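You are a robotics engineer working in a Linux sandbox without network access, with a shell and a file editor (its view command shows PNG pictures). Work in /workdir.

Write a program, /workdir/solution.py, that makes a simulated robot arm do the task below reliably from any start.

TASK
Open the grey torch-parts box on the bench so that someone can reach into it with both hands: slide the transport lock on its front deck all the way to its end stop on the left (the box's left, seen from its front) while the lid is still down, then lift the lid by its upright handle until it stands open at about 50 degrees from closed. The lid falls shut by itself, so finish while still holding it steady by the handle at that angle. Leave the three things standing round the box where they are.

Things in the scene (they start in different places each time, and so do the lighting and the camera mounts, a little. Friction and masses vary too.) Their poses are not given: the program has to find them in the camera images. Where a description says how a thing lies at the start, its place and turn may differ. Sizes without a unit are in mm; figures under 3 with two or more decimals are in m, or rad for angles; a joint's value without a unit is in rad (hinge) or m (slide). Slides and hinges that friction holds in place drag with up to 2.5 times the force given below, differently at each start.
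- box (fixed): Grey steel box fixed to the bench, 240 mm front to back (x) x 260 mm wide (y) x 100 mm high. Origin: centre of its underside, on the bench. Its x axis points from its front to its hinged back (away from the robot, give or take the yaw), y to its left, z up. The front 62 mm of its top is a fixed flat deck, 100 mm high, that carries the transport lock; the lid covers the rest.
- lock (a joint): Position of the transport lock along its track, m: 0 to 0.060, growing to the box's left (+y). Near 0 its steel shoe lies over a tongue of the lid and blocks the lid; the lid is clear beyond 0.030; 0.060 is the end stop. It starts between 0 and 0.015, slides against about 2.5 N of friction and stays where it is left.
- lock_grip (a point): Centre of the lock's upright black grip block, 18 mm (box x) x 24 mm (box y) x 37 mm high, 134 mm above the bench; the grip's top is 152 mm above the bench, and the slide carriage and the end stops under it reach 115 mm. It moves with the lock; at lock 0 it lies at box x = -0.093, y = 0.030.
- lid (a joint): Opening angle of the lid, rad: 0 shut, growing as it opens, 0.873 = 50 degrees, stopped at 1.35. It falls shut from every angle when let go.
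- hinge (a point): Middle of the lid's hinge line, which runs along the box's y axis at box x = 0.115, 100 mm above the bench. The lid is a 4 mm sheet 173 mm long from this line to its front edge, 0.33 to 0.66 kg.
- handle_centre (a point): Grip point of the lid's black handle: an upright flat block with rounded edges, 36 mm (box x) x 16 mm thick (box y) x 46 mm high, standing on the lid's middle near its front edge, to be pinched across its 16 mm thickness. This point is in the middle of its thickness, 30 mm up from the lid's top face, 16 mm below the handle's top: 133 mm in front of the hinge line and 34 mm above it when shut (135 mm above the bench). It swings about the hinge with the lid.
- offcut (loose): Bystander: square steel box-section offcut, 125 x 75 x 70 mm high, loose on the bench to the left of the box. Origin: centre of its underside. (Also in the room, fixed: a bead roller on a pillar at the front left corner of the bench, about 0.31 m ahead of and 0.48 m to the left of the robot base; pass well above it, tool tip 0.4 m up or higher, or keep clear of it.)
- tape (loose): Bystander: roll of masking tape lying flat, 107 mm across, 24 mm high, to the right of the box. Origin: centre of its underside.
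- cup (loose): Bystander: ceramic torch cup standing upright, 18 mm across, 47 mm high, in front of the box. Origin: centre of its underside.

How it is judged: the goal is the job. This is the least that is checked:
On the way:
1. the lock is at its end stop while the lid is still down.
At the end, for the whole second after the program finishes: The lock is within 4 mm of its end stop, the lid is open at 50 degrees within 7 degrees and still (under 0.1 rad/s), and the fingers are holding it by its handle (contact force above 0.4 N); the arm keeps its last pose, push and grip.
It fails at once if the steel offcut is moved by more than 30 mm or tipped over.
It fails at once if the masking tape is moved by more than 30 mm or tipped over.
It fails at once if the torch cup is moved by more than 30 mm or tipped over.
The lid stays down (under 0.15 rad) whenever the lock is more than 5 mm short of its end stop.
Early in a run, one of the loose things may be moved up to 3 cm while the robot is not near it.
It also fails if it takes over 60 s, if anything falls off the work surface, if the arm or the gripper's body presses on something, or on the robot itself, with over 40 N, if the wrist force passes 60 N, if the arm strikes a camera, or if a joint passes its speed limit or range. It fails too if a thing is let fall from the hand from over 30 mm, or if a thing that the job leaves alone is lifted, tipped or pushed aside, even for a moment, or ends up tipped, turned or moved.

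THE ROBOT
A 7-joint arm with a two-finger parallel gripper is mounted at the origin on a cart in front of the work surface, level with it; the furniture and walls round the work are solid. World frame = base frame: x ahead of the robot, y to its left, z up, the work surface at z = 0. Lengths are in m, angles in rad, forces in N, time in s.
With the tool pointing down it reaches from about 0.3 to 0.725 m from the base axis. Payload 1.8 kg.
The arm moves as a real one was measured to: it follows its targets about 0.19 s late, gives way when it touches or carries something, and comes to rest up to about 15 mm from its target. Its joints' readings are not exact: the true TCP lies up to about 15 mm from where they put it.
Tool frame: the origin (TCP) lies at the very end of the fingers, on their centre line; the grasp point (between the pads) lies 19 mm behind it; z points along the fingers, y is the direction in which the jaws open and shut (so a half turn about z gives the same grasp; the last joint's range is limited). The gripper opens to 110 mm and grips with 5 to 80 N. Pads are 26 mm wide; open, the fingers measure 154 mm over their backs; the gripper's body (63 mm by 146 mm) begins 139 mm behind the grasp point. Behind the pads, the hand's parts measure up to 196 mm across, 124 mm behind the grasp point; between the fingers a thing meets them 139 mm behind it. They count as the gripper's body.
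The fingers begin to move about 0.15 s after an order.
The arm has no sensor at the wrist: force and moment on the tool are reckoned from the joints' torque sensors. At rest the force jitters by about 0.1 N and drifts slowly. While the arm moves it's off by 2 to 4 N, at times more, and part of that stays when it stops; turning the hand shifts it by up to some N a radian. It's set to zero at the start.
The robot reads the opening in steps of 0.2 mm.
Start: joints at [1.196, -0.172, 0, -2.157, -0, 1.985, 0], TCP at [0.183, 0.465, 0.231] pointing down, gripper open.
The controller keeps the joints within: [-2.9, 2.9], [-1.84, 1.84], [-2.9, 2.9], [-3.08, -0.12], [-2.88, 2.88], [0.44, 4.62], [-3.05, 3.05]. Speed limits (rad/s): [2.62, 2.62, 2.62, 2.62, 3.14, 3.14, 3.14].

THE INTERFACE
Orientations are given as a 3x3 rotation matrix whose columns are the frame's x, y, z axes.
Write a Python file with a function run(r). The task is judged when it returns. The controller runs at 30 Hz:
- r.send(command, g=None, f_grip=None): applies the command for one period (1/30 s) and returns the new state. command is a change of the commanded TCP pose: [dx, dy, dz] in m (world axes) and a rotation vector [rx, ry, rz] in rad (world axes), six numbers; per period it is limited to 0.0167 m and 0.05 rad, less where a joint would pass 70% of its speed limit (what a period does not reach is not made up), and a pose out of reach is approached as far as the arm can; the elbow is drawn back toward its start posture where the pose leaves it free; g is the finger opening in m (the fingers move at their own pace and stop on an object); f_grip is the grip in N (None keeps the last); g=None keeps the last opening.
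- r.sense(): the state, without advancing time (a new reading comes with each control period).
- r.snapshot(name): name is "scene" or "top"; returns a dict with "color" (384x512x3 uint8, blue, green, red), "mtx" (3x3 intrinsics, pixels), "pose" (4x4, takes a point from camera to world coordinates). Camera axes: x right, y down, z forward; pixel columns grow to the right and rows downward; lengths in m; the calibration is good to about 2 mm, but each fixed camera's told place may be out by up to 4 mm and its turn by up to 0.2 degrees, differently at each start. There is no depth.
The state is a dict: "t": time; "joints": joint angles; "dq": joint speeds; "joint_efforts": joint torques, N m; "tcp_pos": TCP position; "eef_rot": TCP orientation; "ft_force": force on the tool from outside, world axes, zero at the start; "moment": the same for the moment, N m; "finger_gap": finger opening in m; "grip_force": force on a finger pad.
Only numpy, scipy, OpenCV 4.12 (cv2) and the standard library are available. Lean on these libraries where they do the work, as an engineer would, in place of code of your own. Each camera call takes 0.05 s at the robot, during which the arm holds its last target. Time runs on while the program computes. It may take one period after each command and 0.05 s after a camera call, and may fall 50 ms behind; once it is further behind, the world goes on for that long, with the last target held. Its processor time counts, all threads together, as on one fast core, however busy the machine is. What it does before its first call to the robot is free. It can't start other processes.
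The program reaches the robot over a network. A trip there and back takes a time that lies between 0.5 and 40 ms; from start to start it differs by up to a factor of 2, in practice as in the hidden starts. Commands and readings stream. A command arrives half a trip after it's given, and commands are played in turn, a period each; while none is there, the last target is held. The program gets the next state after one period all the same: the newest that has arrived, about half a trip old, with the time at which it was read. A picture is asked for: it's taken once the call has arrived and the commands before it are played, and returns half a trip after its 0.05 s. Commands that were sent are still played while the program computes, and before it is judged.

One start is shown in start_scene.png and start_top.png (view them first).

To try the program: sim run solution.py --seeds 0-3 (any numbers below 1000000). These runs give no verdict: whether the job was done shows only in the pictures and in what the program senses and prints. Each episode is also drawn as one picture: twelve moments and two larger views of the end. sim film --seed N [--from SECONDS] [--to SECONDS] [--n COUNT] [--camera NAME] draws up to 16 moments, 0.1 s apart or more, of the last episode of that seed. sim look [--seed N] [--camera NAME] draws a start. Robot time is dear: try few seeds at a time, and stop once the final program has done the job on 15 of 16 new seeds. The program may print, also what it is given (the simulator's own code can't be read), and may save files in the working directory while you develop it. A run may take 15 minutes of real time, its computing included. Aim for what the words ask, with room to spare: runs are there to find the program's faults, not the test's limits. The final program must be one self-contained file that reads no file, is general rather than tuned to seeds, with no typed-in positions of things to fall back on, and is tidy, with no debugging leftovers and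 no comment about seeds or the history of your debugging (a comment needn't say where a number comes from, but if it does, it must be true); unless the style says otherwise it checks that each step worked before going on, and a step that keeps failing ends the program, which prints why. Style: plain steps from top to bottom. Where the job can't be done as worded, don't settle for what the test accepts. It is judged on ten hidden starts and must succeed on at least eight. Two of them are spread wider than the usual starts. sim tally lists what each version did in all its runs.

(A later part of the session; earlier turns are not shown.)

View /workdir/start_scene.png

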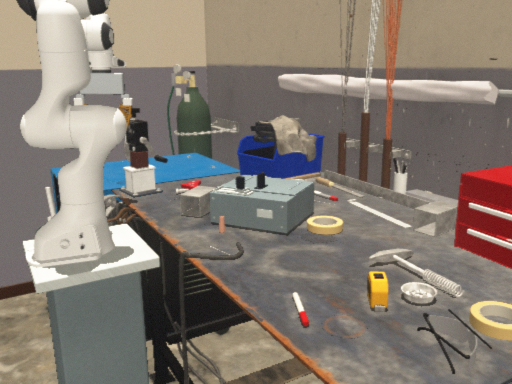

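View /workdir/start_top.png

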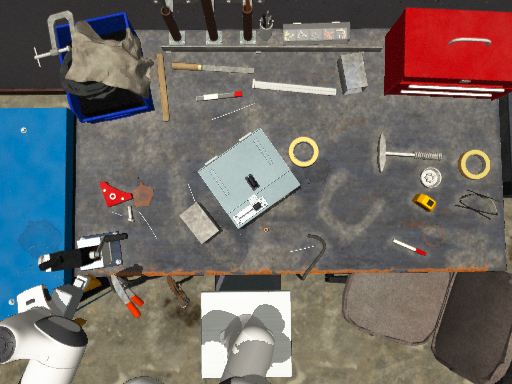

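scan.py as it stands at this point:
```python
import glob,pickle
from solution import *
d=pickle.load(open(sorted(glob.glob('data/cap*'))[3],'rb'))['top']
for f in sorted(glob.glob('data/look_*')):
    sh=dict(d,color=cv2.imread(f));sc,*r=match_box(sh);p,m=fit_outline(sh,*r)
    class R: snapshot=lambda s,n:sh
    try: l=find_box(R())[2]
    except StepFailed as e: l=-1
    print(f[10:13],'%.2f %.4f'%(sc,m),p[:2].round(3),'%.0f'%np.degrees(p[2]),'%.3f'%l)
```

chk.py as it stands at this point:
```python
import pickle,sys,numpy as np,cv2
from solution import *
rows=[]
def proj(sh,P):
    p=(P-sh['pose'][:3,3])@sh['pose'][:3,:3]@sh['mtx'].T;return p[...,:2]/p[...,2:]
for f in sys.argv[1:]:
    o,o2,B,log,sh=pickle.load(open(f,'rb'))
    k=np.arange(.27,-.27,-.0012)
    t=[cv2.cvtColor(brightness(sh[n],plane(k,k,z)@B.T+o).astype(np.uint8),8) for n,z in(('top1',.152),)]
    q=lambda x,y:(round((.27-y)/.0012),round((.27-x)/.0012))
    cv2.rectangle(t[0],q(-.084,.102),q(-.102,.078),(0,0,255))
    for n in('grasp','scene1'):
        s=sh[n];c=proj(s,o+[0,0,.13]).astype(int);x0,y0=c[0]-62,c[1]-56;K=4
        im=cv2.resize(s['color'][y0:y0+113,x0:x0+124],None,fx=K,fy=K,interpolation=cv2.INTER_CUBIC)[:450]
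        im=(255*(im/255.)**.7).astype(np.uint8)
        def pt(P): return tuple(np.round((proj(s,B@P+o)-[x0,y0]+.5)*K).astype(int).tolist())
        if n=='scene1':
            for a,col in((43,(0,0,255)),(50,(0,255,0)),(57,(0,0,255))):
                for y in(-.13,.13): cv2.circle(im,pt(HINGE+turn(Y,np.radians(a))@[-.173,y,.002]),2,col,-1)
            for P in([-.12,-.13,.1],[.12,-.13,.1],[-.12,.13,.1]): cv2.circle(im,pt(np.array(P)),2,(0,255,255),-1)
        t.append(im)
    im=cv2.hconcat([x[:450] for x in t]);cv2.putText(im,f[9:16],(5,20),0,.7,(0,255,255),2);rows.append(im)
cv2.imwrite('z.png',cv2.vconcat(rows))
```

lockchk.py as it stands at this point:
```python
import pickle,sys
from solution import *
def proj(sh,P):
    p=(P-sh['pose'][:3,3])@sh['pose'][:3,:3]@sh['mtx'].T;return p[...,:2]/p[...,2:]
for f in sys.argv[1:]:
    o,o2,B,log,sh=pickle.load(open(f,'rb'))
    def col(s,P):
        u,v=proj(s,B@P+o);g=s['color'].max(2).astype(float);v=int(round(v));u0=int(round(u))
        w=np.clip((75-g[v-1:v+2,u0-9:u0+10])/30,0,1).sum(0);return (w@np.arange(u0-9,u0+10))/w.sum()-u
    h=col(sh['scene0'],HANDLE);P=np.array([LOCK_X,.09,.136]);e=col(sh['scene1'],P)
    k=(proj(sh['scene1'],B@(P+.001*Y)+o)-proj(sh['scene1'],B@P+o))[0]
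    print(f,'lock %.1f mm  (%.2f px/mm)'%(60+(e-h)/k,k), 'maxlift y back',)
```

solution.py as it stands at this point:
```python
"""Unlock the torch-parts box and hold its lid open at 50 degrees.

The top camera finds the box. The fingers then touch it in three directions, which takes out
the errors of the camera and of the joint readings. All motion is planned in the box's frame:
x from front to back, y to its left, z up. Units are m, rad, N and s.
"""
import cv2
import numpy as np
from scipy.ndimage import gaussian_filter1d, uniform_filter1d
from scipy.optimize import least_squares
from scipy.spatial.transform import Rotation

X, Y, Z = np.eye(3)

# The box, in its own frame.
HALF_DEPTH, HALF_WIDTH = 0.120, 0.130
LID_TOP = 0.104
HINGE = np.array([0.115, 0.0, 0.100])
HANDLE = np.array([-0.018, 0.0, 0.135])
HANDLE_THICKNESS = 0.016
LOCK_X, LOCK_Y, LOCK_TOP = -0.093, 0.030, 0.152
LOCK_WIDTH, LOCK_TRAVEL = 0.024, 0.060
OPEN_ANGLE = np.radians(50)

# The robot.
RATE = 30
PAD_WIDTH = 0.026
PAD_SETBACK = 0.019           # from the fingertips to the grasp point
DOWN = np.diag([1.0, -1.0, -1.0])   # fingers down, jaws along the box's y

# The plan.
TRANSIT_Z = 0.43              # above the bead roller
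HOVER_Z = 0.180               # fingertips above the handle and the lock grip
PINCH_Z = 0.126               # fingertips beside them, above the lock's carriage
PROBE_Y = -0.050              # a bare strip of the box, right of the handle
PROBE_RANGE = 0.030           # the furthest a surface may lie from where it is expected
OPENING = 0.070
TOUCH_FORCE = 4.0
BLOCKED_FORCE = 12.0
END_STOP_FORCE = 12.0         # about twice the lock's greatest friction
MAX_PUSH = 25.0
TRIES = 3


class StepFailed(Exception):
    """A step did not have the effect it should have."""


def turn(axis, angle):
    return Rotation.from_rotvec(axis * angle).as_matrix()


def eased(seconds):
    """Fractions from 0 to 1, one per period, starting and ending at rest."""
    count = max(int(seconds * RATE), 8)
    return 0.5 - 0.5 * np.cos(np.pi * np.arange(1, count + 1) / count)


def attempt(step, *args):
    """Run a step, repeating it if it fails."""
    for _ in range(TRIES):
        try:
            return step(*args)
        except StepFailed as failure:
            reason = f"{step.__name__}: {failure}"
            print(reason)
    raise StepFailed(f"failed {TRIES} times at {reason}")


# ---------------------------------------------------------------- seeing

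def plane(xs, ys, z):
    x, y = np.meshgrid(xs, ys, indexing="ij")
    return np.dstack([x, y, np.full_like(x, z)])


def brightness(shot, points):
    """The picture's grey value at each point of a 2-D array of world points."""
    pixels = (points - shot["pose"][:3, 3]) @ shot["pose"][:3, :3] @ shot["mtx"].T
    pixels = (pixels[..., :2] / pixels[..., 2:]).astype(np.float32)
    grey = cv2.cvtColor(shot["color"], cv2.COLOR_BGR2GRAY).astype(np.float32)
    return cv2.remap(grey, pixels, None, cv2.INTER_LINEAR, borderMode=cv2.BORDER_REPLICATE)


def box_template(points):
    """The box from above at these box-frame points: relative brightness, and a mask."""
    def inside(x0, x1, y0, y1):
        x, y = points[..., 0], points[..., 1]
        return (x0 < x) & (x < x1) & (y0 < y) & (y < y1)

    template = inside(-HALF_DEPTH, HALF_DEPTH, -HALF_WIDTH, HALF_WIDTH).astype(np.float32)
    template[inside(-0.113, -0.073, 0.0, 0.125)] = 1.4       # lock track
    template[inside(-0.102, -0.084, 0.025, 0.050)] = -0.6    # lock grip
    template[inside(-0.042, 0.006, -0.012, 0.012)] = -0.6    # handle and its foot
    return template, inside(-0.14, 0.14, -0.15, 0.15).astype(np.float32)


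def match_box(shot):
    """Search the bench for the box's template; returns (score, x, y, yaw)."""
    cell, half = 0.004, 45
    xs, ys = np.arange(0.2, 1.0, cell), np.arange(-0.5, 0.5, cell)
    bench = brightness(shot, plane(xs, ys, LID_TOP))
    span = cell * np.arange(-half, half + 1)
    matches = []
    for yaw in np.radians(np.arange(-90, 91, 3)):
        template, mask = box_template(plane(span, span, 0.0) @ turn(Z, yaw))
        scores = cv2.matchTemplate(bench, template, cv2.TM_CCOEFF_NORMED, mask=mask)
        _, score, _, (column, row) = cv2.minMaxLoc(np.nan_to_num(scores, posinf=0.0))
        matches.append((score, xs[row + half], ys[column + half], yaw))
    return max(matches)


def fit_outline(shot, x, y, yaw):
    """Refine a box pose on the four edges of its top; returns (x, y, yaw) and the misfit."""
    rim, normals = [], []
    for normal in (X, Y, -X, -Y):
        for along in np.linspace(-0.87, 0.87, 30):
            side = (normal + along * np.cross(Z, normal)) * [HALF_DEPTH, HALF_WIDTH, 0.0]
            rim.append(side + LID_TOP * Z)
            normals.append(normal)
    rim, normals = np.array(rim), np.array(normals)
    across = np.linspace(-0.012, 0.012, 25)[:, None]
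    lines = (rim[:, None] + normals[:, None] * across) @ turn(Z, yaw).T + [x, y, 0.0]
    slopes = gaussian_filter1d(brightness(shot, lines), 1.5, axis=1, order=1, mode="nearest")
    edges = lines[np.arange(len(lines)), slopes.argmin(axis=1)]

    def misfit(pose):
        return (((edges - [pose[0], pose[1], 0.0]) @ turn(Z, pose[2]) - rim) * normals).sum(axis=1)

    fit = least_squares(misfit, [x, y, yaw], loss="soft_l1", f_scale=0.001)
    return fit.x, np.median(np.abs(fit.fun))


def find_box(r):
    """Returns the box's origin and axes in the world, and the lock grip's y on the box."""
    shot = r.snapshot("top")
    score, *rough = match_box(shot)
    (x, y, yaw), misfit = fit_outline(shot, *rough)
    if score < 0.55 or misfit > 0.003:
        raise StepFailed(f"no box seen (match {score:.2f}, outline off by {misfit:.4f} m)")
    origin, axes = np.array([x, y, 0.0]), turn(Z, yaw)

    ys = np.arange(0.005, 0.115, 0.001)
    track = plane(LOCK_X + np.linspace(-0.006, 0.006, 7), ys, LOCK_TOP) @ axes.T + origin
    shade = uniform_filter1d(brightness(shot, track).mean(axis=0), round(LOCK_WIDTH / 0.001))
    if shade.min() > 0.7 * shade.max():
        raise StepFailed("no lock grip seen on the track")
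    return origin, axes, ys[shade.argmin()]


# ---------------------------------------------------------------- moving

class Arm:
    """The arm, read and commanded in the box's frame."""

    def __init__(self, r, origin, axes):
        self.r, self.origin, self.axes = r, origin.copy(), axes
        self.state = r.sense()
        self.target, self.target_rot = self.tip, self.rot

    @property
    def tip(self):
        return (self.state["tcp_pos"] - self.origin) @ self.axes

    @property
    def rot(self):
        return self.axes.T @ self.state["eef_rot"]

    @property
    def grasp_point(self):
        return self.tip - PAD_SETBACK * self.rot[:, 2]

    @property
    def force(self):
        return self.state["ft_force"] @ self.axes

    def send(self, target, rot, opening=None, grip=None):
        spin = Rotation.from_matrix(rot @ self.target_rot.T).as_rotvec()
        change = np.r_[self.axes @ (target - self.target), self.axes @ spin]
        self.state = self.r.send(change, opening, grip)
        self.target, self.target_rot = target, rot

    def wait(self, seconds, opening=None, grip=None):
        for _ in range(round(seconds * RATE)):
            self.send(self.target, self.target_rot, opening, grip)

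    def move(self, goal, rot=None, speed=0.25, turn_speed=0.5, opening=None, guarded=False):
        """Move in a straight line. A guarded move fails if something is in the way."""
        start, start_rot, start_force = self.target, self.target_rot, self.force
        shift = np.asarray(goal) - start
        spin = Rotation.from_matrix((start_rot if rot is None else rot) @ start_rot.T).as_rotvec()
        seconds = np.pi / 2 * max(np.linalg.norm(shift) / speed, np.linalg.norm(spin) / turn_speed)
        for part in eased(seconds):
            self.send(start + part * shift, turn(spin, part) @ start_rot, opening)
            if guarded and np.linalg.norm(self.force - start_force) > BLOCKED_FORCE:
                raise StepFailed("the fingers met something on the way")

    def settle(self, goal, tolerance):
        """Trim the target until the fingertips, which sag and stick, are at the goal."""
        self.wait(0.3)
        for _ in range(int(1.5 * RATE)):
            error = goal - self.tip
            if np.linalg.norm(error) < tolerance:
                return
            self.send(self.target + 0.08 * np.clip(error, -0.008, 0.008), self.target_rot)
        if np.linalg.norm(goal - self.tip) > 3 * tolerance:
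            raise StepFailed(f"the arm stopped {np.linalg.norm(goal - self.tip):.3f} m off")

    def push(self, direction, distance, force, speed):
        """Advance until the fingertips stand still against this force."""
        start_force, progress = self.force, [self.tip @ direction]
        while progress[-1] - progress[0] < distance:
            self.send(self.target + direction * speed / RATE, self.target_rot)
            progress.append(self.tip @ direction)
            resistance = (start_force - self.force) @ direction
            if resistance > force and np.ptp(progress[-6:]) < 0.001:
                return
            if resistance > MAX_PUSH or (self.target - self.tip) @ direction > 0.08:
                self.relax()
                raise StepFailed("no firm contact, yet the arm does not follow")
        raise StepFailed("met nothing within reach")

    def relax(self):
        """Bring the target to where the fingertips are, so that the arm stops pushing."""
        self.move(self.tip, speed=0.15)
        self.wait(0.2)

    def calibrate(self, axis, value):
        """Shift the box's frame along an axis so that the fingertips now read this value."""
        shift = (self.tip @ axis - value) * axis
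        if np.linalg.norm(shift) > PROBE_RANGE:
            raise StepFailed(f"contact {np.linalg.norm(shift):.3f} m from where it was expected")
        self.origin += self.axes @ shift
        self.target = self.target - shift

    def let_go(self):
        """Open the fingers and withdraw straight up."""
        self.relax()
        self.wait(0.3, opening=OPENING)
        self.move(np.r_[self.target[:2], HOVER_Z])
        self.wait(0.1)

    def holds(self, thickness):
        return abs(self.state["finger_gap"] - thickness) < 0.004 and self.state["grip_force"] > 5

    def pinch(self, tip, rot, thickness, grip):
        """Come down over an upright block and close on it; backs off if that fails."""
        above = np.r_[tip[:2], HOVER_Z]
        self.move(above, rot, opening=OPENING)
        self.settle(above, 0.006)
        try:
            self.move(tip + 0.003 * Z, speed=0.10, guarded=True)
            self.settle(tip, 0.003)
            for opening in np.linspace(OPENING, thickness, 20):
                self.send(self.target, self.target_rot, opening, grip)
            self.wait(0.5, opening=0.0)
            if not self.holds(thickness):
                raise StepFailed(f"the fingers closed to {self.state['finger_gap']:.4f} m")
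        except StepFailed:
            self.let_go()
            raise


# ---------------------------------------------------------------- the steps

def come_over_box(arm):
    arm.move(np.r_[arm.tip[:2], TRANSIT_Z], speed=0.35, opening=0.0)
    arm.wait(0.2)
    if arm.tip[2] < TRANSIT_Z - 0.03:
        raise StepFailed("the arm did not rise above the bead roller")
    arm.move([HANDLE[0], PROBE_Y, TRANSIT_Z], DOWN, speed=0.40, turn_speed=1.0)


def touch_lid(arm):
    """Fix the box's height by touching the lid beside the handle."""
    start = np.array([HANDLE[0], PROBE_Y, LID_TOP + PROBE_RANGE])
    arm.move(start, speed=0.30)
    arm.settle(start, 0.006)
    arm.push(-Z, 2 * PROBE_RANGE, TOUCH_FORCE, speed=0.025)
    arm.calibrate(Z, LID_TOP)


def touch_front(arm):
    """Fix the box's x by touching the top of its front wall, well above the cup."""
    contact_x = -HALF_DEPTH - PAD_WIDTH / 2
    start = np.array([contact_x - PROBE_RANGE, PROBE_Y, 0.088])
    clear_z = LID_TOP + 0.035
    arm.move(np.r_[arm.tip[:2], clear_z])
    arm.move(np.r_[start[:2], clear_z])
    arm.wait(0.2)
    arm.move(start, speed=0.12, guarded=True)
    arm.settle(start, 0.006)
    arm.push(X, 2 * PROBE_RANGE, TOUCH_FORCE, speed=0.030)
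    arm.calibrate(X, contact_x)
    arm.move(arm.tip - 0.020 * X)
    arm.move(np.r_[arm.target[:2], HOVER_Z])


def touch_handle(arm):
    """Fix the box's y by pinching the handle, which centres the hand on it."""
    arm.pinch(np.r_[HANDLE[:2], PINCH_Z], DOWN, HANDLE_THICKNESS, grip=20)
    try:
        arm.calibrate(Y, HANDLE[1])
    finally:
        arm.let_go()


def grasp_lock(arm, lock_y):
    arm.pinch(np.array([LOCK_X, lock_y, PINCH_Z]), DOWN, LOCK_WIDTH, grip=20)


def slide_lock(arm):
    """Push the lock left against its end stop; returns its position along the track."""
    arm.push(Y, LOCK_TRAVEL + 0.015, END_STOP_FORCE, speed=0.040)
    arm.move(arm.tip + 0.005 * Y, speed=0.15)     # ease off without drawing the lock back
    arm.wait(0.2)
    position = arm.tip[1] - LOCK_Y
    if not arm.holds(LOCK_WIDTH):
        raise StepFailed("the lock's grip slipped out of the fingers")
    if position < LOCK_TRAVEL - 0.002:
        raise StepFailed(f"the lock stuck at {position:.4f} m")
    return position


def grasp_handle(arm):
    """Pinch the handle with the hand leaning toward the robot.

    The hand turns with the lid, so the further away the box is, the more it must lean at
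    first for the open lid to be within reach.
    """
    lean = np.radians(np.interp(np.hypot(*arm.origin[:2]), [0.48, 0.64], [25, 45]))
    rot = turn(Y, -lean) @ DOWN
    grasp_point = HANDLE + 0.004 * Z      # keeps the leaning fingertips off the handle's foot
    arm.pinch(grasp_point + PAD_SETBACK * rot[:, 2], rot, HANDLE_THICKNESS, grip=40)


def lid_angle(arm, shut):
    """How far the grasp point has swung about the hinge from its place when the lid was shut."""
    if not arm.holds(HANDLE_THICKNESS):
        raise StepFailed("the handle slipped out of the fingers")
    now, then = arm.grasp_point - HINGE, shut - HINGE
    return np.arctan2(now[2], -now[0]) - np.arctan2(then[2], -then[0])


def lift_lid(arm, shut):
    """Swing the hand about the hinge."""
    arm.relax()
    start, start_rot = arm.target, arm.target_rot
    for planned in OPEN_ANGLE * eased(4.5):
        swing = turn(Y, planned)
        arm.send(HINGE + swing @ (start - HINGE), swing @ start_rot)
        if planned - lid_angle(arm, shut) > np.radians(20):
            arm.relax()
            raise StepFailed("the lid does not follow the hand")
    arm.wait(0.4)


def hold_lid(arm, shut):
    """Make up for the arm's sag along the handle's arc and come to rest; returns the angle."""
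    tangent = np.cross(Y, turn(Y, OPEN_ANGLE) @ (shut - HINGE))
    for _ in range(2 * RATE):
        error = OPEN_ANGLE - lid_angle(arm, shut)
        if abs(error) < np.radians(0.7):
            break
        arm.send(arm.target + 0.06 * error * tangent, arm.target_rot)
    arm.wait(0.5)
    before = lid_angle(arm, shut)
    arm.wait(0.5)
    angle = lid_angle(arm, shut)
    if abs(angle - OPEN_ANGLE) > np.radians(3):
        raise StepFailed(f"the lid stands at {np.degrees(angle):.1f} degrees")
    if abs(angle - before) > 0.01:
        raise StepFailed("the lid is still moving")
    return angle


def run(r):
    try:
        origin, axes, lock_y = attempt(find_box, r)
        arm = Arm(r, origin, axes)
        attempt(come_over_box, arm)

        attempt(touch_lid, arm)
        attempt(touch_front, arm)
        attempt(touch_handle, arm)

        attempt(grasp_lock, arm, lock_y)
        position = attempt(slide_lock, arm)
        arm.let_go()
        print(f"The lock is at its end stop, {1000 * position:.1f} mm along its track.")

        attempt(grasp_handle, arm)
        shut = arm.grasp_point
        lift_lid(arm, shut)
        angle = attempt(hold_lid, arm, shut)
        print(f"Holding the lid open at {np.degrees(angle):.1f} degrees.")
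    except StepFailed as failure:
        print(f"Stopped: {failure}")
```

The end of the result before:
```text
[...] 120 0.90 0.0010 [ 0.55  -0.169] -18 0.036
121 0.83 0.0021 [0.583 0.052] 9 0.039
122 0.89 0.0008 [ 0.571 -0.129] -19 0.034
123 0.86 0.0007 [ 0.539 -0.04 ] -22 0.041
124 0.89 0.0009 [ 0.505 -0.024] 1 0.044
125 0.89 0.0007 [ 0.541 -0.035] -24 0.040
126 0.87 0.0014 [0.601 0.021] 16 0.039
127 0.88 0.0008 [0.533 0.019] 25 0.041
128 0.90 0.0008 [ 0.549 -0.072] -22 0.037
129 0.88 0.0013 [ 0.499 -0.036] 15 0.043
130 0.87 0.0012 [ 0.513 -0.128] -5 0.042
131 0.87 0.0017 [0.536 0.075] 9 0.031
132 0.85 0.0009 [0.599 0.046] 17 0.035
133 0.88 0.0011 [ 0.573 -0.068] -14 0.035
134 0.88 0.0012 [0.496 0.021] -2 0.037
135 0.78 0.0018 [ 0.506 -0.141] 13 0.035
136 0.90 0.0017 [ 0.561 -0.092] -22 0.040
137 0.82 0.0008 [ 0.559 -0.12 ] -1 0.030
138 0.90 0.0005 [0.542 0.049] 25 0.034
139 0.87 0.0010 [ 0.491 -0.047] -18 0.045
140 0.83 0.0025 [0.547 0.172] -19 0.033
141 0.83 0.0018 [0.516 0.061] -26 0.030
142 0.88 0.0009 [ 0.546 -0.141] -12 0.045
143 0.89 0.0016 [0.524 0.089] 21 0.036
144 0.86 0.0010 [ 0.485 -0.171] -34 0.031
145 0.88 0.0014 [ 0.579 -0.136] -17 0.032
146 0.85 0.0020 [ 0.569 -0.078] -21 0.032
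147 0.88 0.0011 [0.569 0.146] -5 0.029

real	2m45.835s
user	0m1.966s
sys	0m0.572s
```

```bash
cd /workdir; cat > v2.py <<'E'
import glob,pickle
from solution import *
d=pickle.load(open(sorted(glob.glob('data/cap*'))[3],'rb'))['top'];out=[]
for n in (106,111,135,140,121,113):
    sh=dict(d,color=cv2.imread(f'data/look_{n}.png'));sc,*r=match_box(sh);p,m=fit_outline(sh,*r)
    k=np.arange(.22,-.22,-.001);P=plane(k,k,.104)@turn(Z,p[2]).T+[p[0],p[1],0]
    im=cv2.merge([brightness(dict(sh,color=cv2.merge([sh['color'][...,c]]*3)),P) for c in range(3)]).astype(np.uint8)
    cv2.rectangle(im,(90,100),(350,340),(0,0,255));out.append(im)
cv2.imwrite('z.png',cv2.vconcat([cv2.hconcat(out[:3]),cv2.hconcat(out[3:])]))
E
python3 v2.py
```

View /workdir/z.png

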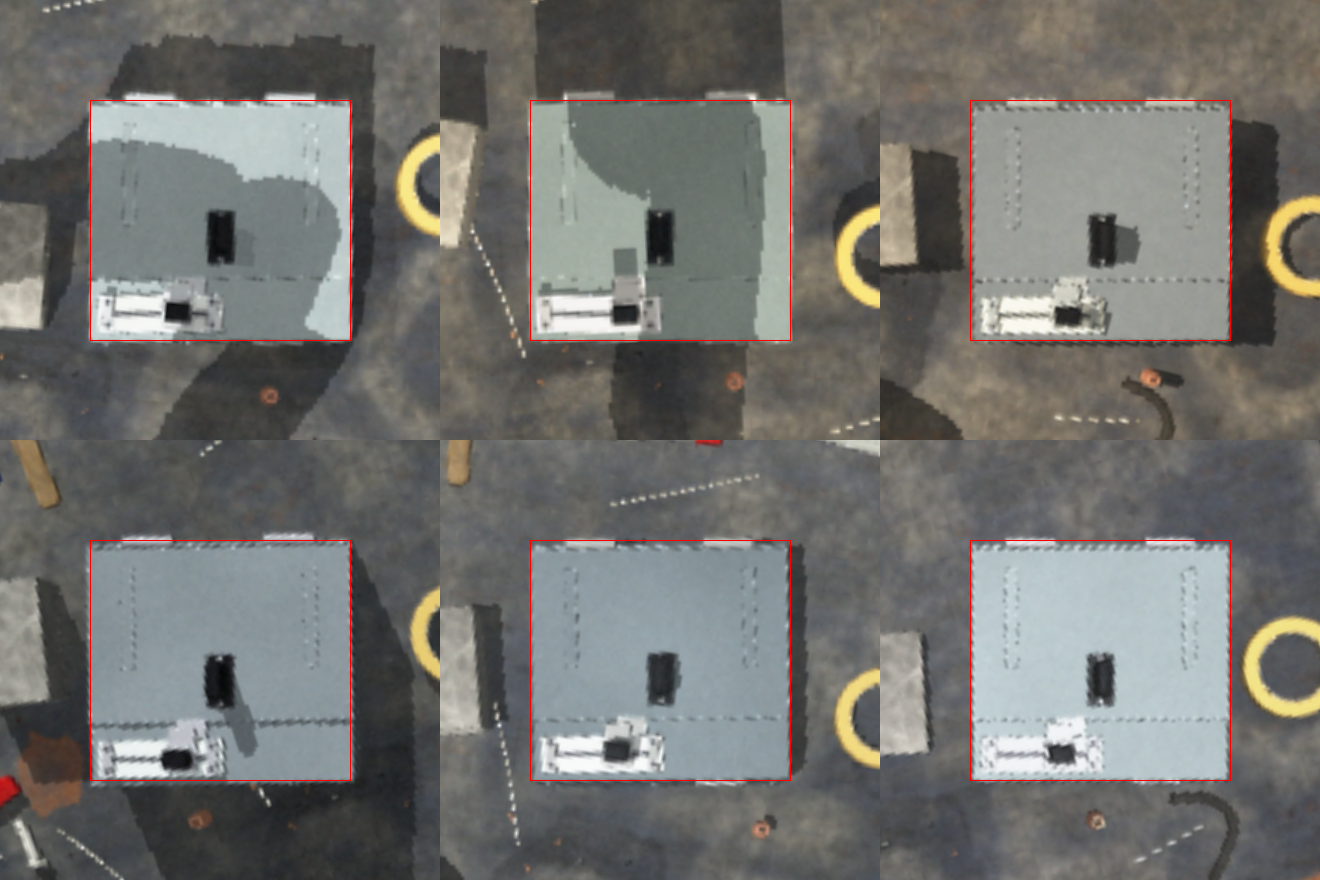

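```bash
cd /workdir; cat > v3.py <<'E'
import glob,pickle
from solution import *
d=pickle.load(open(sorted(glob.glob('data/cap*'))[3],'rb'))['top']
cell, half = 0.004, 45
xs, ys = np.arange(0.2, 1.0, cell), np.arange(-0.5, 0.5, cell);span = cell * np.arange(-half, half + 1)
yaws=np.radians(np.arange(-90, 91, 3));T=[box_template(plane(span, span, 0.0) @ turn(Z, y)) for y in yaws]
res={}
for f in sorted(glob.glob('data/look_*')):
    sh=dict(d,color=cv2.imread(f));b=brightness(sh, plane(xs, ys, LID_TOP))
    hp=lambda a:a-cv2.GaussianBlur(a,(0,0),4)
    for nm,im,tf in(('lin',b,lambda t:t),('log',np.log(b+10),lambda t:t),('loghp',hp(np.log(b+10)),hp)):
        S=np.array([np.nan_to_num(cv2.matchTemplate(im,tf(t),cv2.TM_CCOEFF_NORMED,mask=m)) for t,m in T])
        k,i,j=np.unravel_index(S.argmax(),S.shape);v=S.max();S[max(k-5,0):k+6,max(i-8,0):i+9,max(j-8,0):j+9]=0
        k2,i2,j2=np.unravel_index(S.argmax(),S.shape)
        res.setdefault(nm,[]).append((v,S.max(),v-S.max(),fit_outline(sh,xs[i2+45],ys[j2+45],yaws[k2])[1],k,i,j))
for n,v in res.items():
    v=np.array(v);print(n,np.sort(v[:,0])[:4].round(2),np.sort(v[:,1])[-3:].round(2),np.sort(v[:,2])[:4].round(2),np.sort(v[:,3])[[0,5,24]].round(4),abs(v[:,4:]-np.array(res['lin'])[:,4:]).max(0))
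E
python3 v3.py
```

```text
lin [0.62 0.7  0.78 0.82] [0.61 0.62 0.63] [0.15 0.2  0.23 0.24] [0.0018 0.0026 0.0053] [0. 0. 0.]
log [0.66 0.75 0.76 0.79] [0.59 0.61 0.61] [0.18 0.23 0.23 0.25] [0.0016 0.0026 0.0051] [1. 1. 1.]
loghp [0.62 0.63 0.66 0.67] [0.28 0.28 0.31] [0.36 0.37 0.39 0.4 ] [0.0015 0.0019 0.0034] [1. 1. 1.]
```

```bash
cd /workdir; python3 - <<'E'
s=open('solution.py').read()
def sub(a,b):
    global s
    assert s.count(a)==1,a
    s=s.replace(a,b)
sub('''def box_template(''','''def detail(image):
    """An image less its local mean, which leaves out broad shadows."""
    return image - cv2.GaussianBlur(image, (0, 0), 4)


def box_template(''')
sub("bench = brightness(shot, plane(xs, ys, LID_TOP))","bench = detail(np.log(brightness(shot, plane(xs, ys, LID_TOP)) + 10))")
sub("matchTemplate(bench, template,","matchTemplate(bench, detail(template),")
sub("score < 0.55 or misfit > 0.003","score < 0.4 or misfit > 0.004")
open('solution.py','w').write(s)
E
python3 scan.py | awk '{print $2,$3,$NF}' | sort | sed -n '1,3p;$p'
rm data/run_*; cat solution.py devtail.py > dev.py; for s in 111 116 140 144; do sim run dev.py --seeds $s; done; python3 chk.py data/run_*; python3 lockchk.py data/run_*
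python3 - <<'E'
import pickle,glob,numpy as np
np.set_printoptions(precision=2,suppress=True)
for f in sorted(glob.glob('/workdir/data/run_*')):
    log=pickle.load(open(f,'rb'))[3];q=np.array([l[-1]['joints'] for l in log]);print(f,q.min(0),q.max(0))
    e=np.array([l[2] for l in log if l[0]=='end']);print(' end drift mm',np.ptp(e,axis=0)*1e3, 'min z',min(l[2][2] for l in log))
E
```

View /workdir/z.png

```text
0.62 0.0018 0.037
0.63 0.0008 0.030
0.66 0.0008 0.042
0.77 0.0005 0.034
seed 111: ran (41.8 s, 0.22 s of it while the program computed)
  peaks (forces smoothed over 0.04 s; joint_speed as a share of its limit): {'wrist_N': 15.92, 'joint_speed': 0.36}
  printed:
    The lock is at its end stop, 61.9 mm along its track.
    Holding the lid open at 49.5 degrees.
    522_495 box [522.4  -4.1   0. ] yaw -5 offset [ 8.1 -1.1  5.2]
seed 111 drawn, picture: /workdir/pics/film_16_111.png
1 run
seed 116: ran (40.38 s, 0.42 s of it while the program computed)
  peaks (forces smoothed over 0.04 s; joint_speed as a share of its limit): {'wrist_N': 13.92, 'joint_speed': 0.36}
  printed:
    The lock is at its end stop, 60.0 mm along its track.
    Holding the lid open at 49.5 degrees.
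    561_605 box [561.8 105.4   0. ] yaw 33 offset [ 4.6 -9.1  5.6]
seed 116 drawn, picture: /workdir/pics/film_17_116.png
1 run
seed 140: ran (41.4 s, 0.22 s of it while the program computed)
  peaks (forces smoothed over 0.04 s; joint_speed as a share of its limit): {'wrist_N': 13.42, 'joint_speed': 0.36}
  printed:
    The lock is at its end stop, 61.2 mm along its track.
    Holding the lid open at 49.5 degrees.
    546_646 box [546.8 146.3   0. ] yaw -17 offset [ 9.2 -0.5  5.4]
seed 140 drawn, picture: /workdir/pics/film_18_140.png
1 run
seed 144: ran (42.45 s, 0.31 s of it while the program computed)
  peaks (forces smoothed over 0.04 s; joint_speed as a share of its limit): {'wrist_N': 14.33, 'joint_speed': 0.36}
  printed:
    The lock is at its end stop, 62.0 mm along its track.
    Holding the lid open at 49.5 degrees.
    489_311 box [ 489.3 -188.     0. ] yaw -34 offset [12.2  1.9  5.2]
seed 144 drawn, picture: /workdir/pics/film_19_144.png
1 run
data/run_489_311.pkl lock 67.5 mm  (0.03 px/mm) maxlift y back
data/run_522_495.pkl lock 54.3 mm  (-0.11 px/mm) maxlift y back
data/run_546_646.pkl lock 56.8 mm  (-0.03 px/mm) maxlift y back
data/run_561_605.pkl lock 60.8 mm  (-0.25 px/mm) maxlift y back
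/workdir/data/run_489_311.pkl [-0.71 -0.63 -0.51 -2.81 -0.52  1.41 -0.  ] [ 1.2   0.49  0.35 -1.31  0.02  3.07  0.73]
 end drift mm [0.05 0.05 0.05] min z 0.08123142785092545
/workdir/data/run_522_495.pkl [-0.12 -0.52 -0.46 -2.85 -0.19  1.44 -0.  ] [ 1.2   0.5   0.11 -1.29  0.    3.09  0.32]
 end drift mm [0.04 0.06 0.04] min z 0.08112251645289091
/workdir/data/run_546_646.pkl [ 0.15 -0.38 -0.34 -2.66 -1.14  1.48 -0.  ] [ 1.2   0.47  0.14 -1.33  0.08  2.75  1.65]
 end drift mm [0.05 0.12 0.07] min z 0.08268118234215742
/workdir/data/run_561_605.pkl [ 0.02 -0.31 -0.55 -2.65 -0.07  1.45 -1.59] [ 1.2   0.51  0.07 -1.27  1.25  2.95  0.  ]
 end drift mm [0.05 0.07 0.06] min z 0.08206414266338577
```

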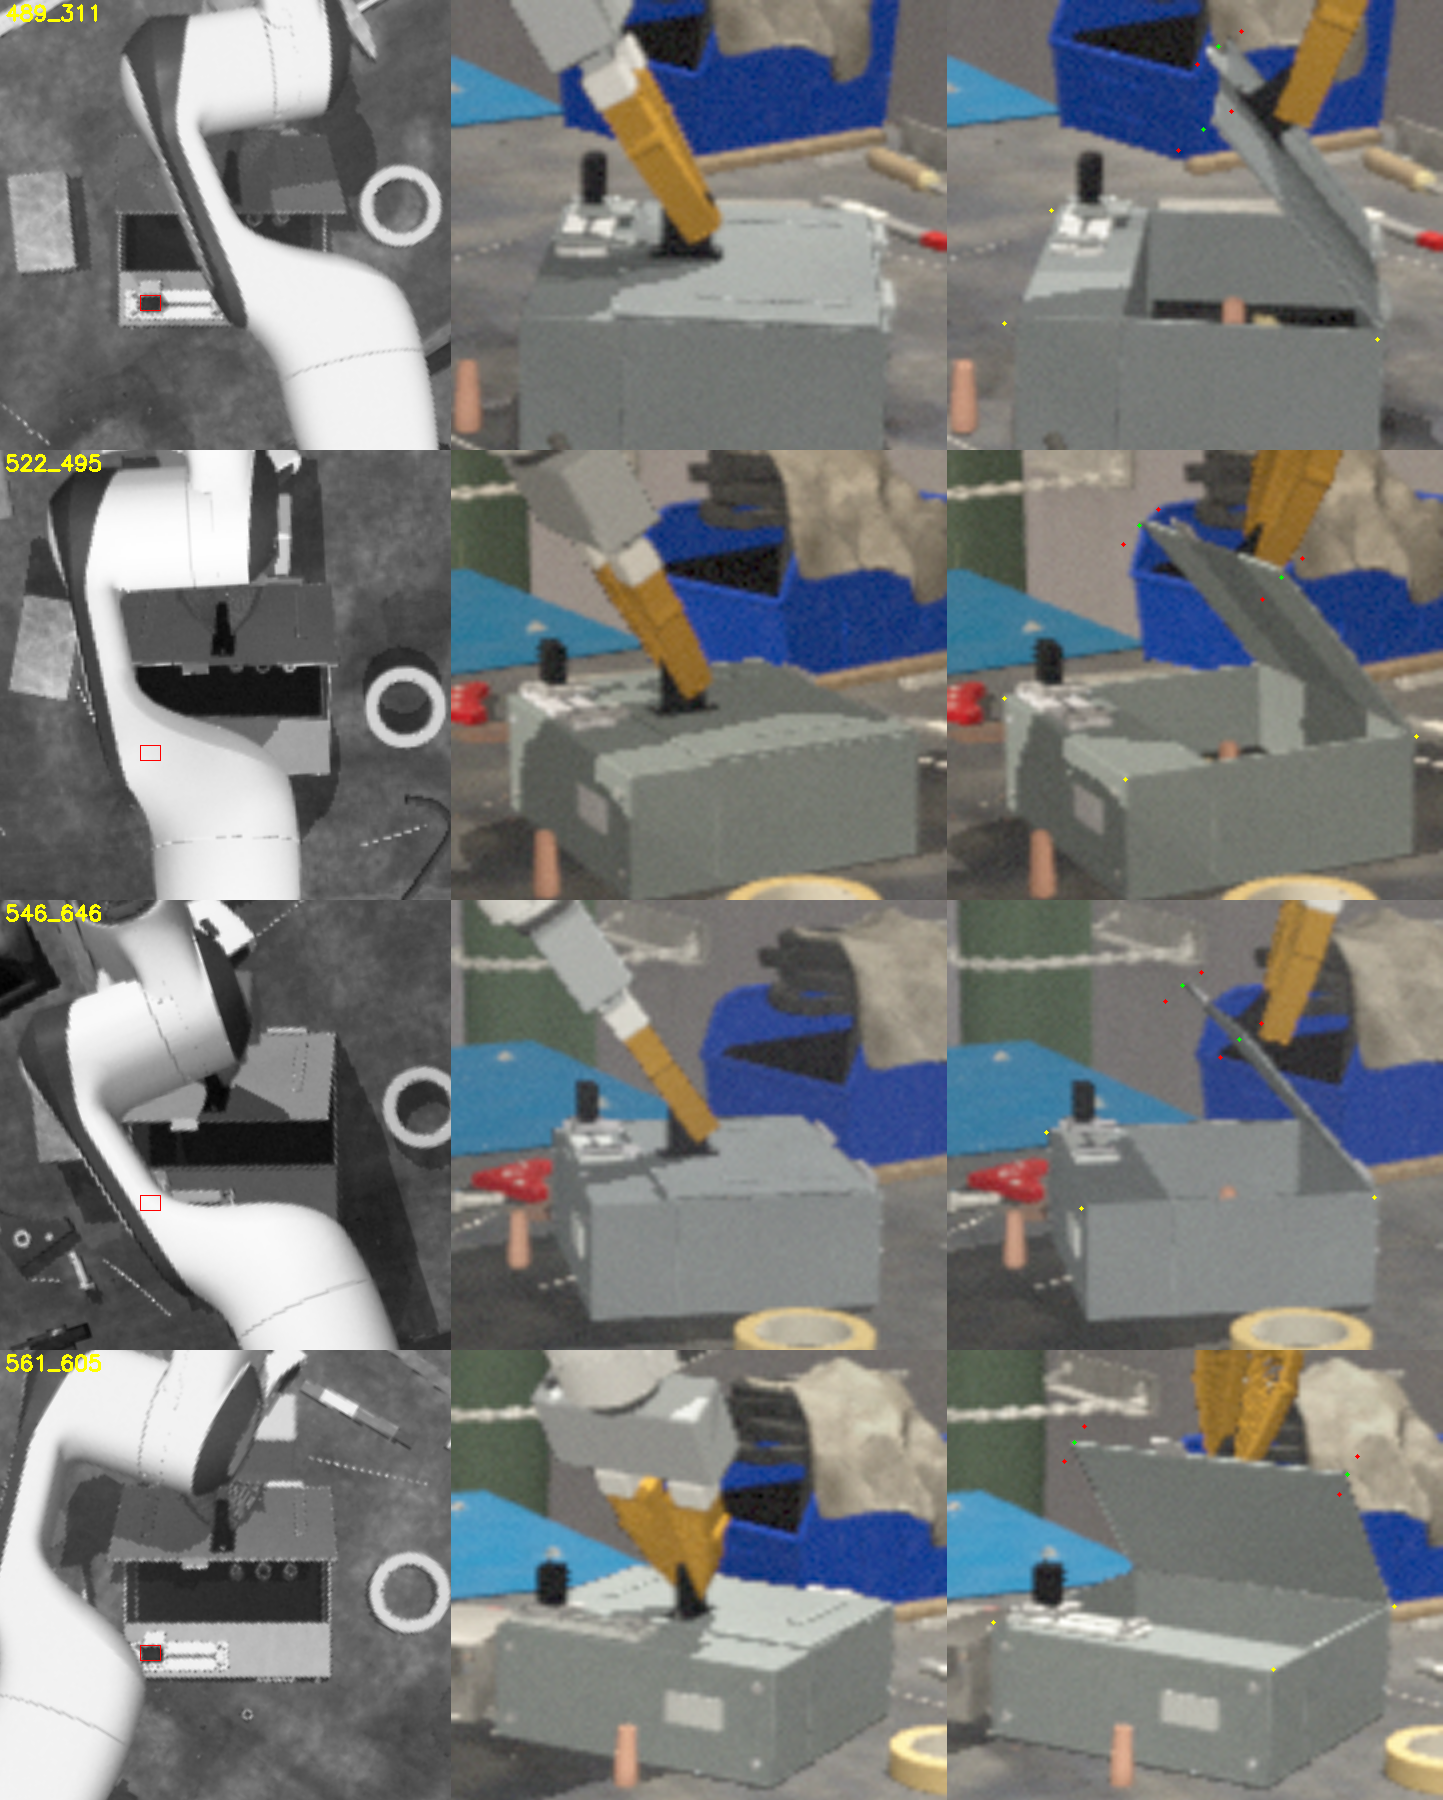

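```bash
cd /workdir; sed -i 's/LOCK_TRAVEL - 0.002/LOCK_TRAVEL - 0.003/' solution.py; sed -n '14,45p;145,330p' solution.py; sim run solution.py --seeds 2000-2007
```

```text

# The box, in its own frame.
HALF_DEPTH, HALF_WIDTH = 0.120, 0.130
LID_TOP = 0.104
HINGE = np.array([0.115, 0.0, 0.100])
HANDLE = np.array([-0.018, 0.0, 0.135])
HANDLE_THICKNESS = 0.016
LOCK_X, LOCK_Y, LOCK_TOP = -0.093, 0.030, 0.152
LOCK_WIDTH, LOCK_TRAVEL = 0.024, 0.060
OPEN_ANGLE = np.radians(50)

# The robot.
RATE = 30
PAD_WIDTH = 0.026
PAD_SETBACK = 0.019           # from the fingertips to the grasp point
DOWN = np.diag([1.0, -1.0, -1.0])   # fingers down, jaws along the box's y

# The plan.
TRANSIT_Z = 0.43              # above the bead roller
HOVER_Z = 0.180               # fingertips above the handle and the lock grip
PINCH_Z = 0.126               # fingertips beside them, above the lock's carriage
PROBE_Y = -0.050              # a bare strip of the box, right of the handle
PROBE_RANGE = 0.030           # the furthest a surface may lie from where it is expected
OPENING = 0.070
TOUCH_FORCE = 4.0
BLOCKED_FORCE = 12.0
END_STOP_FORCE = 12.0         # about twice the lock's greatest friction
MAX_PUSH = 25.0
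TRIES = 3


class StepFailed(Exception):
        raise StepFailed(f"no box seen (match {score:.2f}, outline off by {misfit:.4f} m)")
    origin, axes = np.array([x, y, 0.0]), turn(Z, yaw)

    ys = np.arange(0.005, 0.115, 0.001)
    track = plane(LOCK_X + np.linspace(-0.006, 0.006, 7), ys, LOCK_TOP) @ axes.T + origin
    shade = uniform_filter1d(brightness(shot, track).mean(axis=0), round(LOCK_WIDTH / 0.001))
    if shade.min() > 0.7 * shade.max():
        raise StepFailed("no lock grip seen on the track")
    return origin, axes, ys[shade.argmin()]


# ---------------------------------------------------------------- moving

class Arm:
    """The arm, read and commanded in the box's frame."""

    def __init__(self, r, origin, axes):
        self.r, self.origin, self.axes = r, origin.copy(), axes
        self.state = r.sense()
        self.target, self.target_rot = self.tip, self.rot

    @property
    def tip(self):
        return (self.state["tcp_pos"] - self.origin) @ self.axes

    @property
    def rot(self):
        return self.axes.T @ self.state["eef_rot"]

    @property
    def grasp_point(self):
        return self.tip - PAD_SETBACK * self.rot[:, 2]

    @property
    def force(self):
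        return self.state["ft_force"] @ self.axes

    def send(self, target, rot, opening=None, grip=None):
        spin = Rotation.from_matrix(rot @ self.target_rot.T).as_rotvec()
        change = np.r_[self.axes @ (target - self.target), self.axes @ spin]
        self.state = self.r.send(change, opening, grip)
        self.target, self.target_rot = target, rot

    def wait(self, seconds, opening=None, grip=None):
        for _ in range(round(seconds * RATE)):
            self.send(self.target, self.target_rot, opening, grip)

    def move(self, goal, rot=None, speed=0.25, turn_speed=0.5, opening=None, guarded=False):
        """Move in a straight line. A guarded move fails if something is in the way."""
        start, start_rot, start_force = self.target, self.target_rot, self.force
        shift = np.asarray(goal) - start
        spin = Rotation.from_matrix((start_rot if rot is None else rot) @ start_rot.T).as_rotvec()
        seconds = np.pi / 2 * max(np.linalg.norm(shift) / speed, np.linalg.norm(spin) / turn_speed)
        for part in eased(seconds):
            self.send(start + part * shift, turn(spin, part) @ start_rot, opening)
            if guarded and np.linalg.norm(self.force - start_force) > BLOCKED_FORCE:
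                raise StepFailed("the fingers met something on the way")

    def settle(self, goal, tolerance):
        """Trim the target until the fingertips, which sag and stick, are at the goal."""
        self.wait(0.3)
        for _ in range(int(1.5 * RATE)):
            error = goal - self.tip
            if np.linalg.norm(error) < tolerance:
                return
            self.send(self.target + 0.08 * np.clip(error, -0.008, 0.008), self.target_rot)
        if np.linalg.norm(goal - self.tip) > 3 * tolerance:
            raise StepFailed(f"the arm stopped {np.linalg.norm(goal - self.tip):.3f} m off")

    def push(self, direction, distance, force, speed):
        """Advance until the fingertips stand still against this force."""
        start_force, progress = self.force, [self.tip @ direction]
        while progress[-1] - progress[0] < distance:
            self.send(self.target + direction * speed / RATE, self.target_rot)
            progress.append(self.tip @ direction)
            resistance = (start_force - self.force) @ direction
            if resistance > force and np.ptp(progress[-6:]) < 0.001:
                return
            if resistance > MAX_PUSH or (self.target - self.tip) @ direction > 0.08:
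                self.relax()
                raise StepFailed("no firm contact, yet the arm does not follow")
        raise StepFailed("met nothing within reach")

    def relax(self):
        """Bring the target to where the fingertips are, so that the arm stops pushing."""
        self.move(self.tip, speed=0.15)
        self.wait(0.2)

    def calibrate(self, axis, value):
        """Shift the box's frame along an axis so that the fingertips now read this value."""
        shift = (self.tip @ axis - value) * axis
        if np.linalg.norm(shift) > PROBE_RANGE:
            raise StepFailed(f"contact {np.linalg.norm(shift):.3f} m from where it was expected")
        self.origin += self.axes @ shift
        self.target = self.target - shift

    def let_go(self):
        """Open the fingers and withdraw straight up."""
        self.relax()
        self.wait(0.3, opening=OPENING)
        self.move(np.r_[self.target[:2], HOVER_Z])
        self.wait(0.1)

    def holds(self, thickness):
        return abs(self.state["finger_gap"] - thickness) < 0.004 and self.state["grip_force"] > 5

    def pinch(self, tip, rot, thickness, grip):
        """Come down over an upright block and close on it; backs off if that fails."""
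        above = np.r_[tip[:2], HOVER_Z]
        self.move(above, rot, opening=OPENING)
        self.settle(above, 0.006)
        try:
            self.move(tip + 0.003 * Z, speed=0.10, guarded=True)
            self.settle(tip, 0.003)
            for opening in np.linspace(OPENING, thickness, 20):
                self.send(self.target, self.target_rot, opening, grip)
            self.wait(0.5, opening=0.0)
            if not self.holds(thickness):
                raise StepFailed(f"the fingers closed to {self.state['finger_gap']:.4f} m")
        except StepFailed:
            self.let_go()
            raise


# ---------------------------------------------------------------- the steps

def come_over_box(arm):
    arm.move(np.r_[arm.tip[:2], TRANSIT_Z], speed=0.35, opening=0.0)
    arm.wait(0.2)
    if arm.tip[2] < TRANSIT_Z - 0.03:
        raise StepFailed("the arm did not rise above the bead roller")
    arm.move([HANDLE[0], PROBE_Y, TRANSIT_Z], DOWN, speed=0.40, turn_speed=1.0)


def touch_lid(arm):
    """Fix the box's height by touching the lid beside the handle."""
    start = np.array([HANDLE[0], PROBE_Y, LID_TOP + PROBE_RANGE])
    arm.move(start, speed=0.30)
    arm.settle(start, 0.006)
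    arm.push(-Z, 2 * PROBE_RANGE, TOUCH_FORCE, speed=0.025)
    arm.calibrate(Z, LID_TOP)


def touch_front(arm):
    """Fix the box's x by touching the top of its front wall, well above the cup."""
    contact_x = -HALF_DEPTH - PAD_WIDTH / 2
    start = np.array([contact_x - PROBE_RANGE, PROBE_Y, 0.088])
    clear_z = LID_TOP + 0.035
    arm.move(np.r_[arm.tip[:2], clear_z])
    arm.move(np.r_[start[:2], clear_z])
    arm.wait(0.2)
    arm.move(start, speed=0.12, guarded=True)
    arm.settle(start, 0.006)
    arm.push(X, 2 * PROBE_RANGE, TOUCH_FORCE, speed=0.030)
    arm.calibrate(X, contact_x)
    arm.move(arm.tip - 0.020 * X)
    arm.move(np.r_[arm.target[:2], HOVER_Z])


def touch_handle(arm):
    """Fix the box's y by pinching the handle, which centres the hand on it."""
    arm.pinch(np.r_[HANDLE[:2], PINCH_Z], DOWN, HANDLE_THICKNESS, grip=20)
    try:
        arm.calibrate(Y, HANDLE[1])
    finally:
        arm.let_go()


def grasp_lock(arm, lock_y):
    arm.pinch(np.array([LOCK_X, lock_y, PINCH_Z]), DOWN, LOCK_WIDTH, grip=20)


def slide_lock(arm):
    """Push the lock left against its end stop; returns its position along the track."""
    arm.push(Y, LOCK_TRAVEL + 0.015, END_STOP_FORCE, speed=0.040)
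    arm.move(arm.tip + 0.005 * Y, speed=0.15)     # ease off without drawing the lock back
    arm.wait(0.2)
    position = arm.tip[1] - LOCK_Y
    if not arm.holds(LOCK_WIDTH):
        raise StepFailed("the lock's grip slipped out of the fingers")
    if position < LOCK_TRAVEL - 0.003:
        raise StepFailed(f"the lock stuck at {position:.4f} m")
    return position


def grasp_handle(arm):
seed 2000: ran (40.32 s, 0.28 s of it while the program computed)
  peaks (forces smoothed over 0.04 s; joint_speed as a share of its limit): {'wrist_N': 13.63, 'joint_speed': 0.36}
  printed:
    The lock is at its end stop, 60.9 mm along its track.
    Holding the lid open at 49.5 degrees.
seed 2001: ran (39.37 s, 0.28 s of it while the program computed)
  peaks (forces smoothed over 0.04 s; joint_speed as a share of its limit): {'wrist_N': 14.8, 'joint_speed': 0.36}
  printed:
    The lock is at its end stop, 60.3 mm along its track.
    Holding the lid open at 49.6 degrees.
seed 2002: ran (41.05 s, 0.33 s of it while the program computed)
  peaks (forces smoothed over 0.04 s; joint_speed as a share of its limit): {'wrist_N': 14.51, 'joint_speed': 0.36}
  printed:
    The lock is at its end stop, 61.9 mm along its track.
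    Holding the lid open at 49.5 degrees.
seed 2003: ran (39.94 s, 0.32 s of it while the program computed)
  peaks (forces smoothed over 0.04 s; joint_speed as a share of its limit): {'wrist_N': 12.95, 'joint_speed': 0.36}
  printed:
    The lock is at its end stop, 62.1 mm along its track.
    Holding the lid open at 49.4 degrees.
seed 2004: ran (39.63 s, 0.36 s of it while the program computed)
  peaks (forces smoothed over 0.04 s; joint_speed as a share of its limit): {'wrist_N': 13.43, 'joint_speed': 0.62}
  printed:
    The lock is at its end stop, 61.5 mm along its track.
    Holding the lid open at 49.5 degrees.
seed 2005: ran (39.86 s, 0.41 s of it while the program computed)
  peaks (forces smoothed over 0.04 s; joint_speed as a share of its limit): {'wrist_N': 14.7, 'joint_speed': 0.36}
  printed:
    The lock is at its end stop, 60.3 mm along its track.
    Holding the lid open at 49.5 degrees.
seed 2006: ran (39.79 s, 0.33 s of it while the program computed)
  peaks (forces smoothed over 0.04 s; joint_speed as a share of its limit): {'wrist_N': 13.25, 'joint_speed': 0.36}
  printed:
    The lock is at its end stop, 61.8 mm along its track.
    Holding the lid open at 49.5 degrees.
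seed 2007: ran (40.37 s, 0.28 s of it while the program computed)
  peaks (forces smoothed over 0.04 s; joint_speed as a share of its limit): {'wrist_N': 13.68, 'joint_speed': 0.41}
  printed:
    The lock is at its end stop, 61.5 mm along its track.
    Holding the lid open at 49.5 degrees.
seed 2000 drawn, picture: /workdir/pics/film_27_2000.png
seed 2001 drawn, picture: /workdir/pics/film_27_2001.png
seed 2002 drawn, picture: /workdir/pics/film_27_2002.png
seed 2003 drawn, picture: /workdir/pics/film_27_2003.png
seed 2004 drawn, picture: /workdir/pics/film_27_2004.png
seed 2005 drawn, picture: /workdir/pics/film_27_2005.png
seed 2006 drawn, picture: /workdir/pics/film_27_2006.png
seed 2007 drawn, picture: /workdir/pics/film_27_2007.png
8 run
```

```bash
cd /workdir; sim run solution.py --seeds 2008-2015 | grep -v drawn; sim tally; python3 - <<'E'
import cv2,glob
fs=sorted(glob.glob('/workdir/pics/film_*_20[01][0-9].png'),key=lambda f:f[-8:]);T=[]
for f in fs:
    im=cv2.imread(f);a=im[675+90:675+300,170:410];b=im[675+110:675+320,600+190:600+430]
    t=(255*(cv2.hconcat([a,b])/255.)**.7).astype('uint8');cv2.putText(t,f[-8:-4],(3,15),0,.5,(0,255,255),1);T.append(t)
cv2.imwrite('/workdir/z.png',cv2.vconcat([cv2.hconcat(T[i:i+4]) for i in range(0,16,4)]))
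E
```

View /workdir/z.png

```text
seed 2008: ran (40.77 s, 0.55 s of it while the program computed)
  peaks (forces smoothed over 0.04 s; joint_speed as a share of its limit): {'wrist_N': 14.58, 'joint_speed': 0.46}
  printed:
    The lock is at its end stop, 61.4 mm along its track.
    Holding the lid open at 49.5 degrees.
seed 2009: ran (40.3 s, 0.28 s of it while the program computed)
  peaks (forces smoothed over 0.04 s; joint_speed as a share of its limit): {'wrist_N': 12.94, 'joint_speed': 0.36}
  printed:
    The lock is at its end stop, 61.6 mm along its track.
    Holding the lid open at 49.5 degrees.
seed 2010: ran (39.97 s, 0.33 s of it while the program computed)
  peaks (forces smoothed over 0.04 s; joint_speed as a share of its limit): {'wrist_N': 13.5, 'joint_speed': 0.49}
  printed:
    The lock is at its end stop, 61.7 mm along its track.
    Holding the lid open at 49.5 degrees.
seed 2011: ran (40.28 s, 0.28 s of it while the program computed)
  peaks (forces smoothed over 0.04 s; joint_speed as a share of its limit): {'wrist_N': 13.57, 'joint_speed': 0.36}
  printed:
    The lock is at its end stop, 61.7 mm along its track.
    Holding the lid open at 49.5 degrees.
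seed 2012: ran (40.75 s, 0.3 s of it while the program computed)
  peaks (forces smoothed over 0.04 s; joint_speed as a share of its limit): {'wrist_N': 13.62, 'joint_speed': 0.36}
  printed:
    The lock is at its end stop, 61.4 mm along its track.
    Holding the lid open at 49.5 degrees.
seed 2013: ran (39.69 s, 0.33 s of it while the program computed)
  peaks (forces smoothed over 0.04 s; joint_speed as a share of its limit): {'wrist_N': 12.82, 'joint_speed': 0.36}
  printed:
    The lock is at its end stop, 61.6 mm along its track.
    Holding the lid open at 49.5 degrees.
seed 2014: ran (40.01 s, 0.31 s of it while the program computed)
  peaks (forces smoothed over 0.04 s; joint_speed as a share of its limit): {'wrist_N': 13.51, 'joint_speed': 0.36}
  printed:
    The lock is at its end stop, 62.3 mm along its track.
    Holding the lid open at 49.5 degrees.
seed 2015: ran (42.38 s, 0.23 s of it while the program computed)
  peaks (forces smoothed over 0.04 s; joint_speed as a share of its limit): {'wrist_N': 15.7, 'joint_speed': 0.45}
  printed:
    The lock is at its end stop, 59.9 mm along its track.
    Holding the lid open at 49.5 degrees.
8 run
version 1, cap.py: 8 runs, on seeds 0-7; peak wrist force 0 N, highest fall 0 mm, largest shift of a thing to be left alone 0 mm
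version 2, exp1.py: 1 runs, on seeds 0; peak wrist force 15 N, highest fall 0 mm, largest shift of a thing to be left alone 0 mm
version 3, dev.py: 2 runs, on seeds 0-1; peak wrist force 16 N, highest fall 0 mm, largest shift of a thing to be left alone 0 mm
version 4, dev.py: 4 runs, on seeds 2-5; peak wrist force 14 N, highest fall 0 mm, largest shift of a thing to be left alone 0 mm
version 5, dev.py: 4 runs, on seeds 111,116,140,144; peak wrist force 16 N, highest fall 0 mm, largest shift of a thing to be left alone 0 mm
version 6, solution.py as it stands: 16 runs, on seeds 2000-2015; peak wrist force 16 N, highest fall 0 mm, largest shift of a thing to be left alone 0 mm
```

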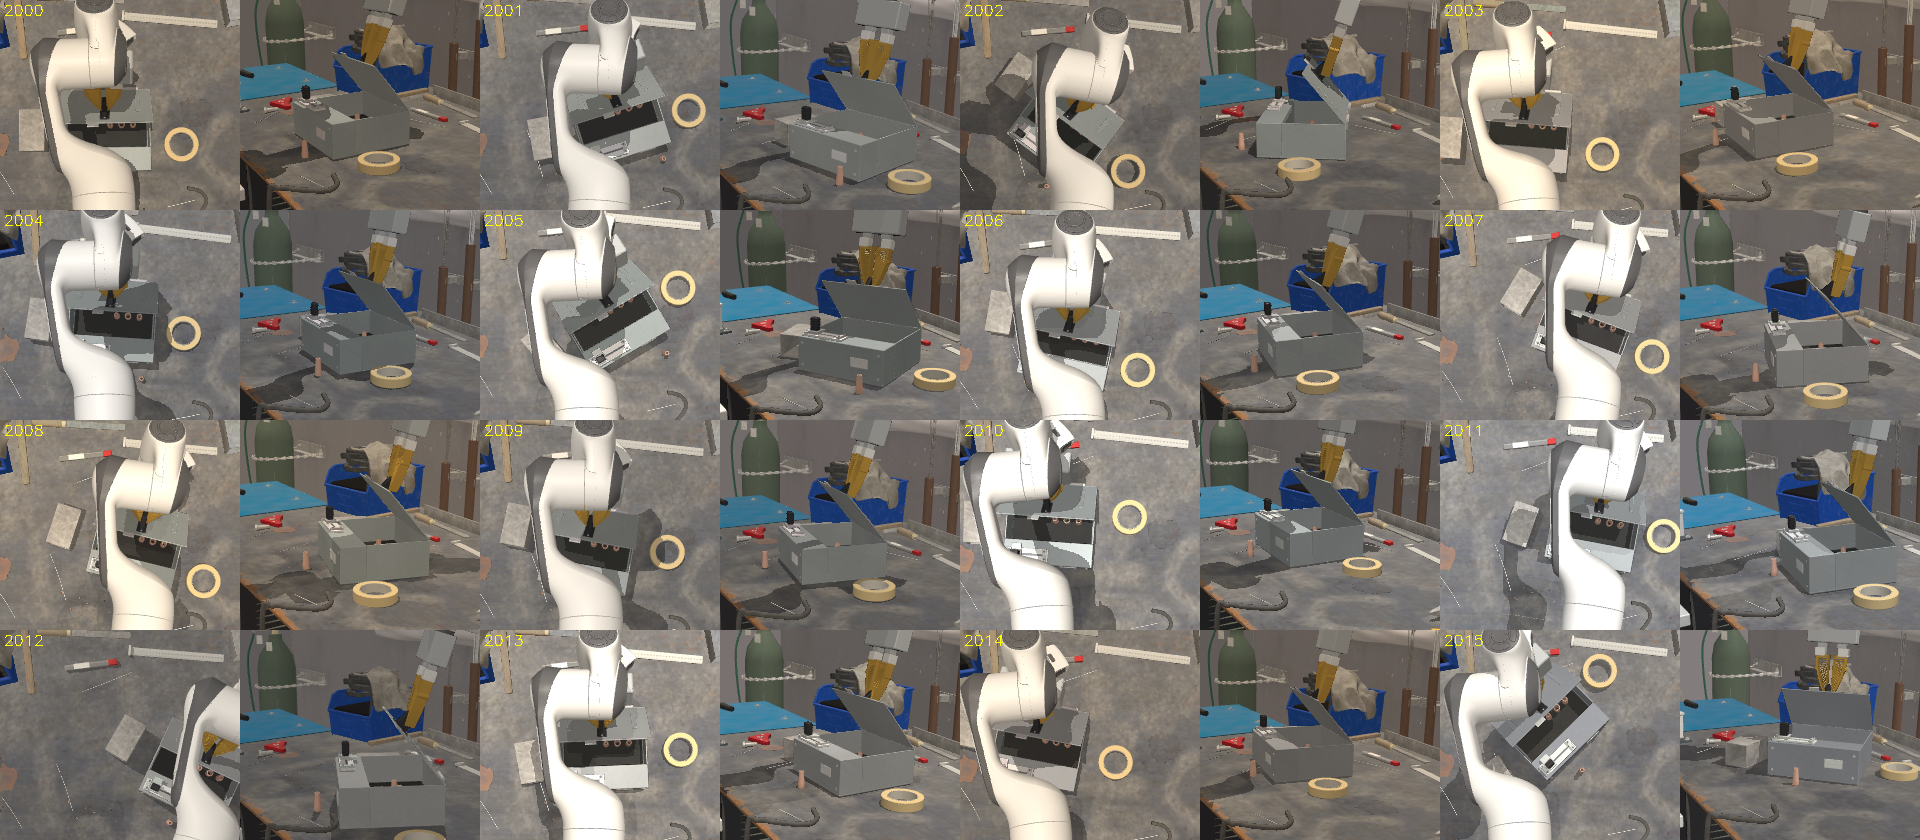

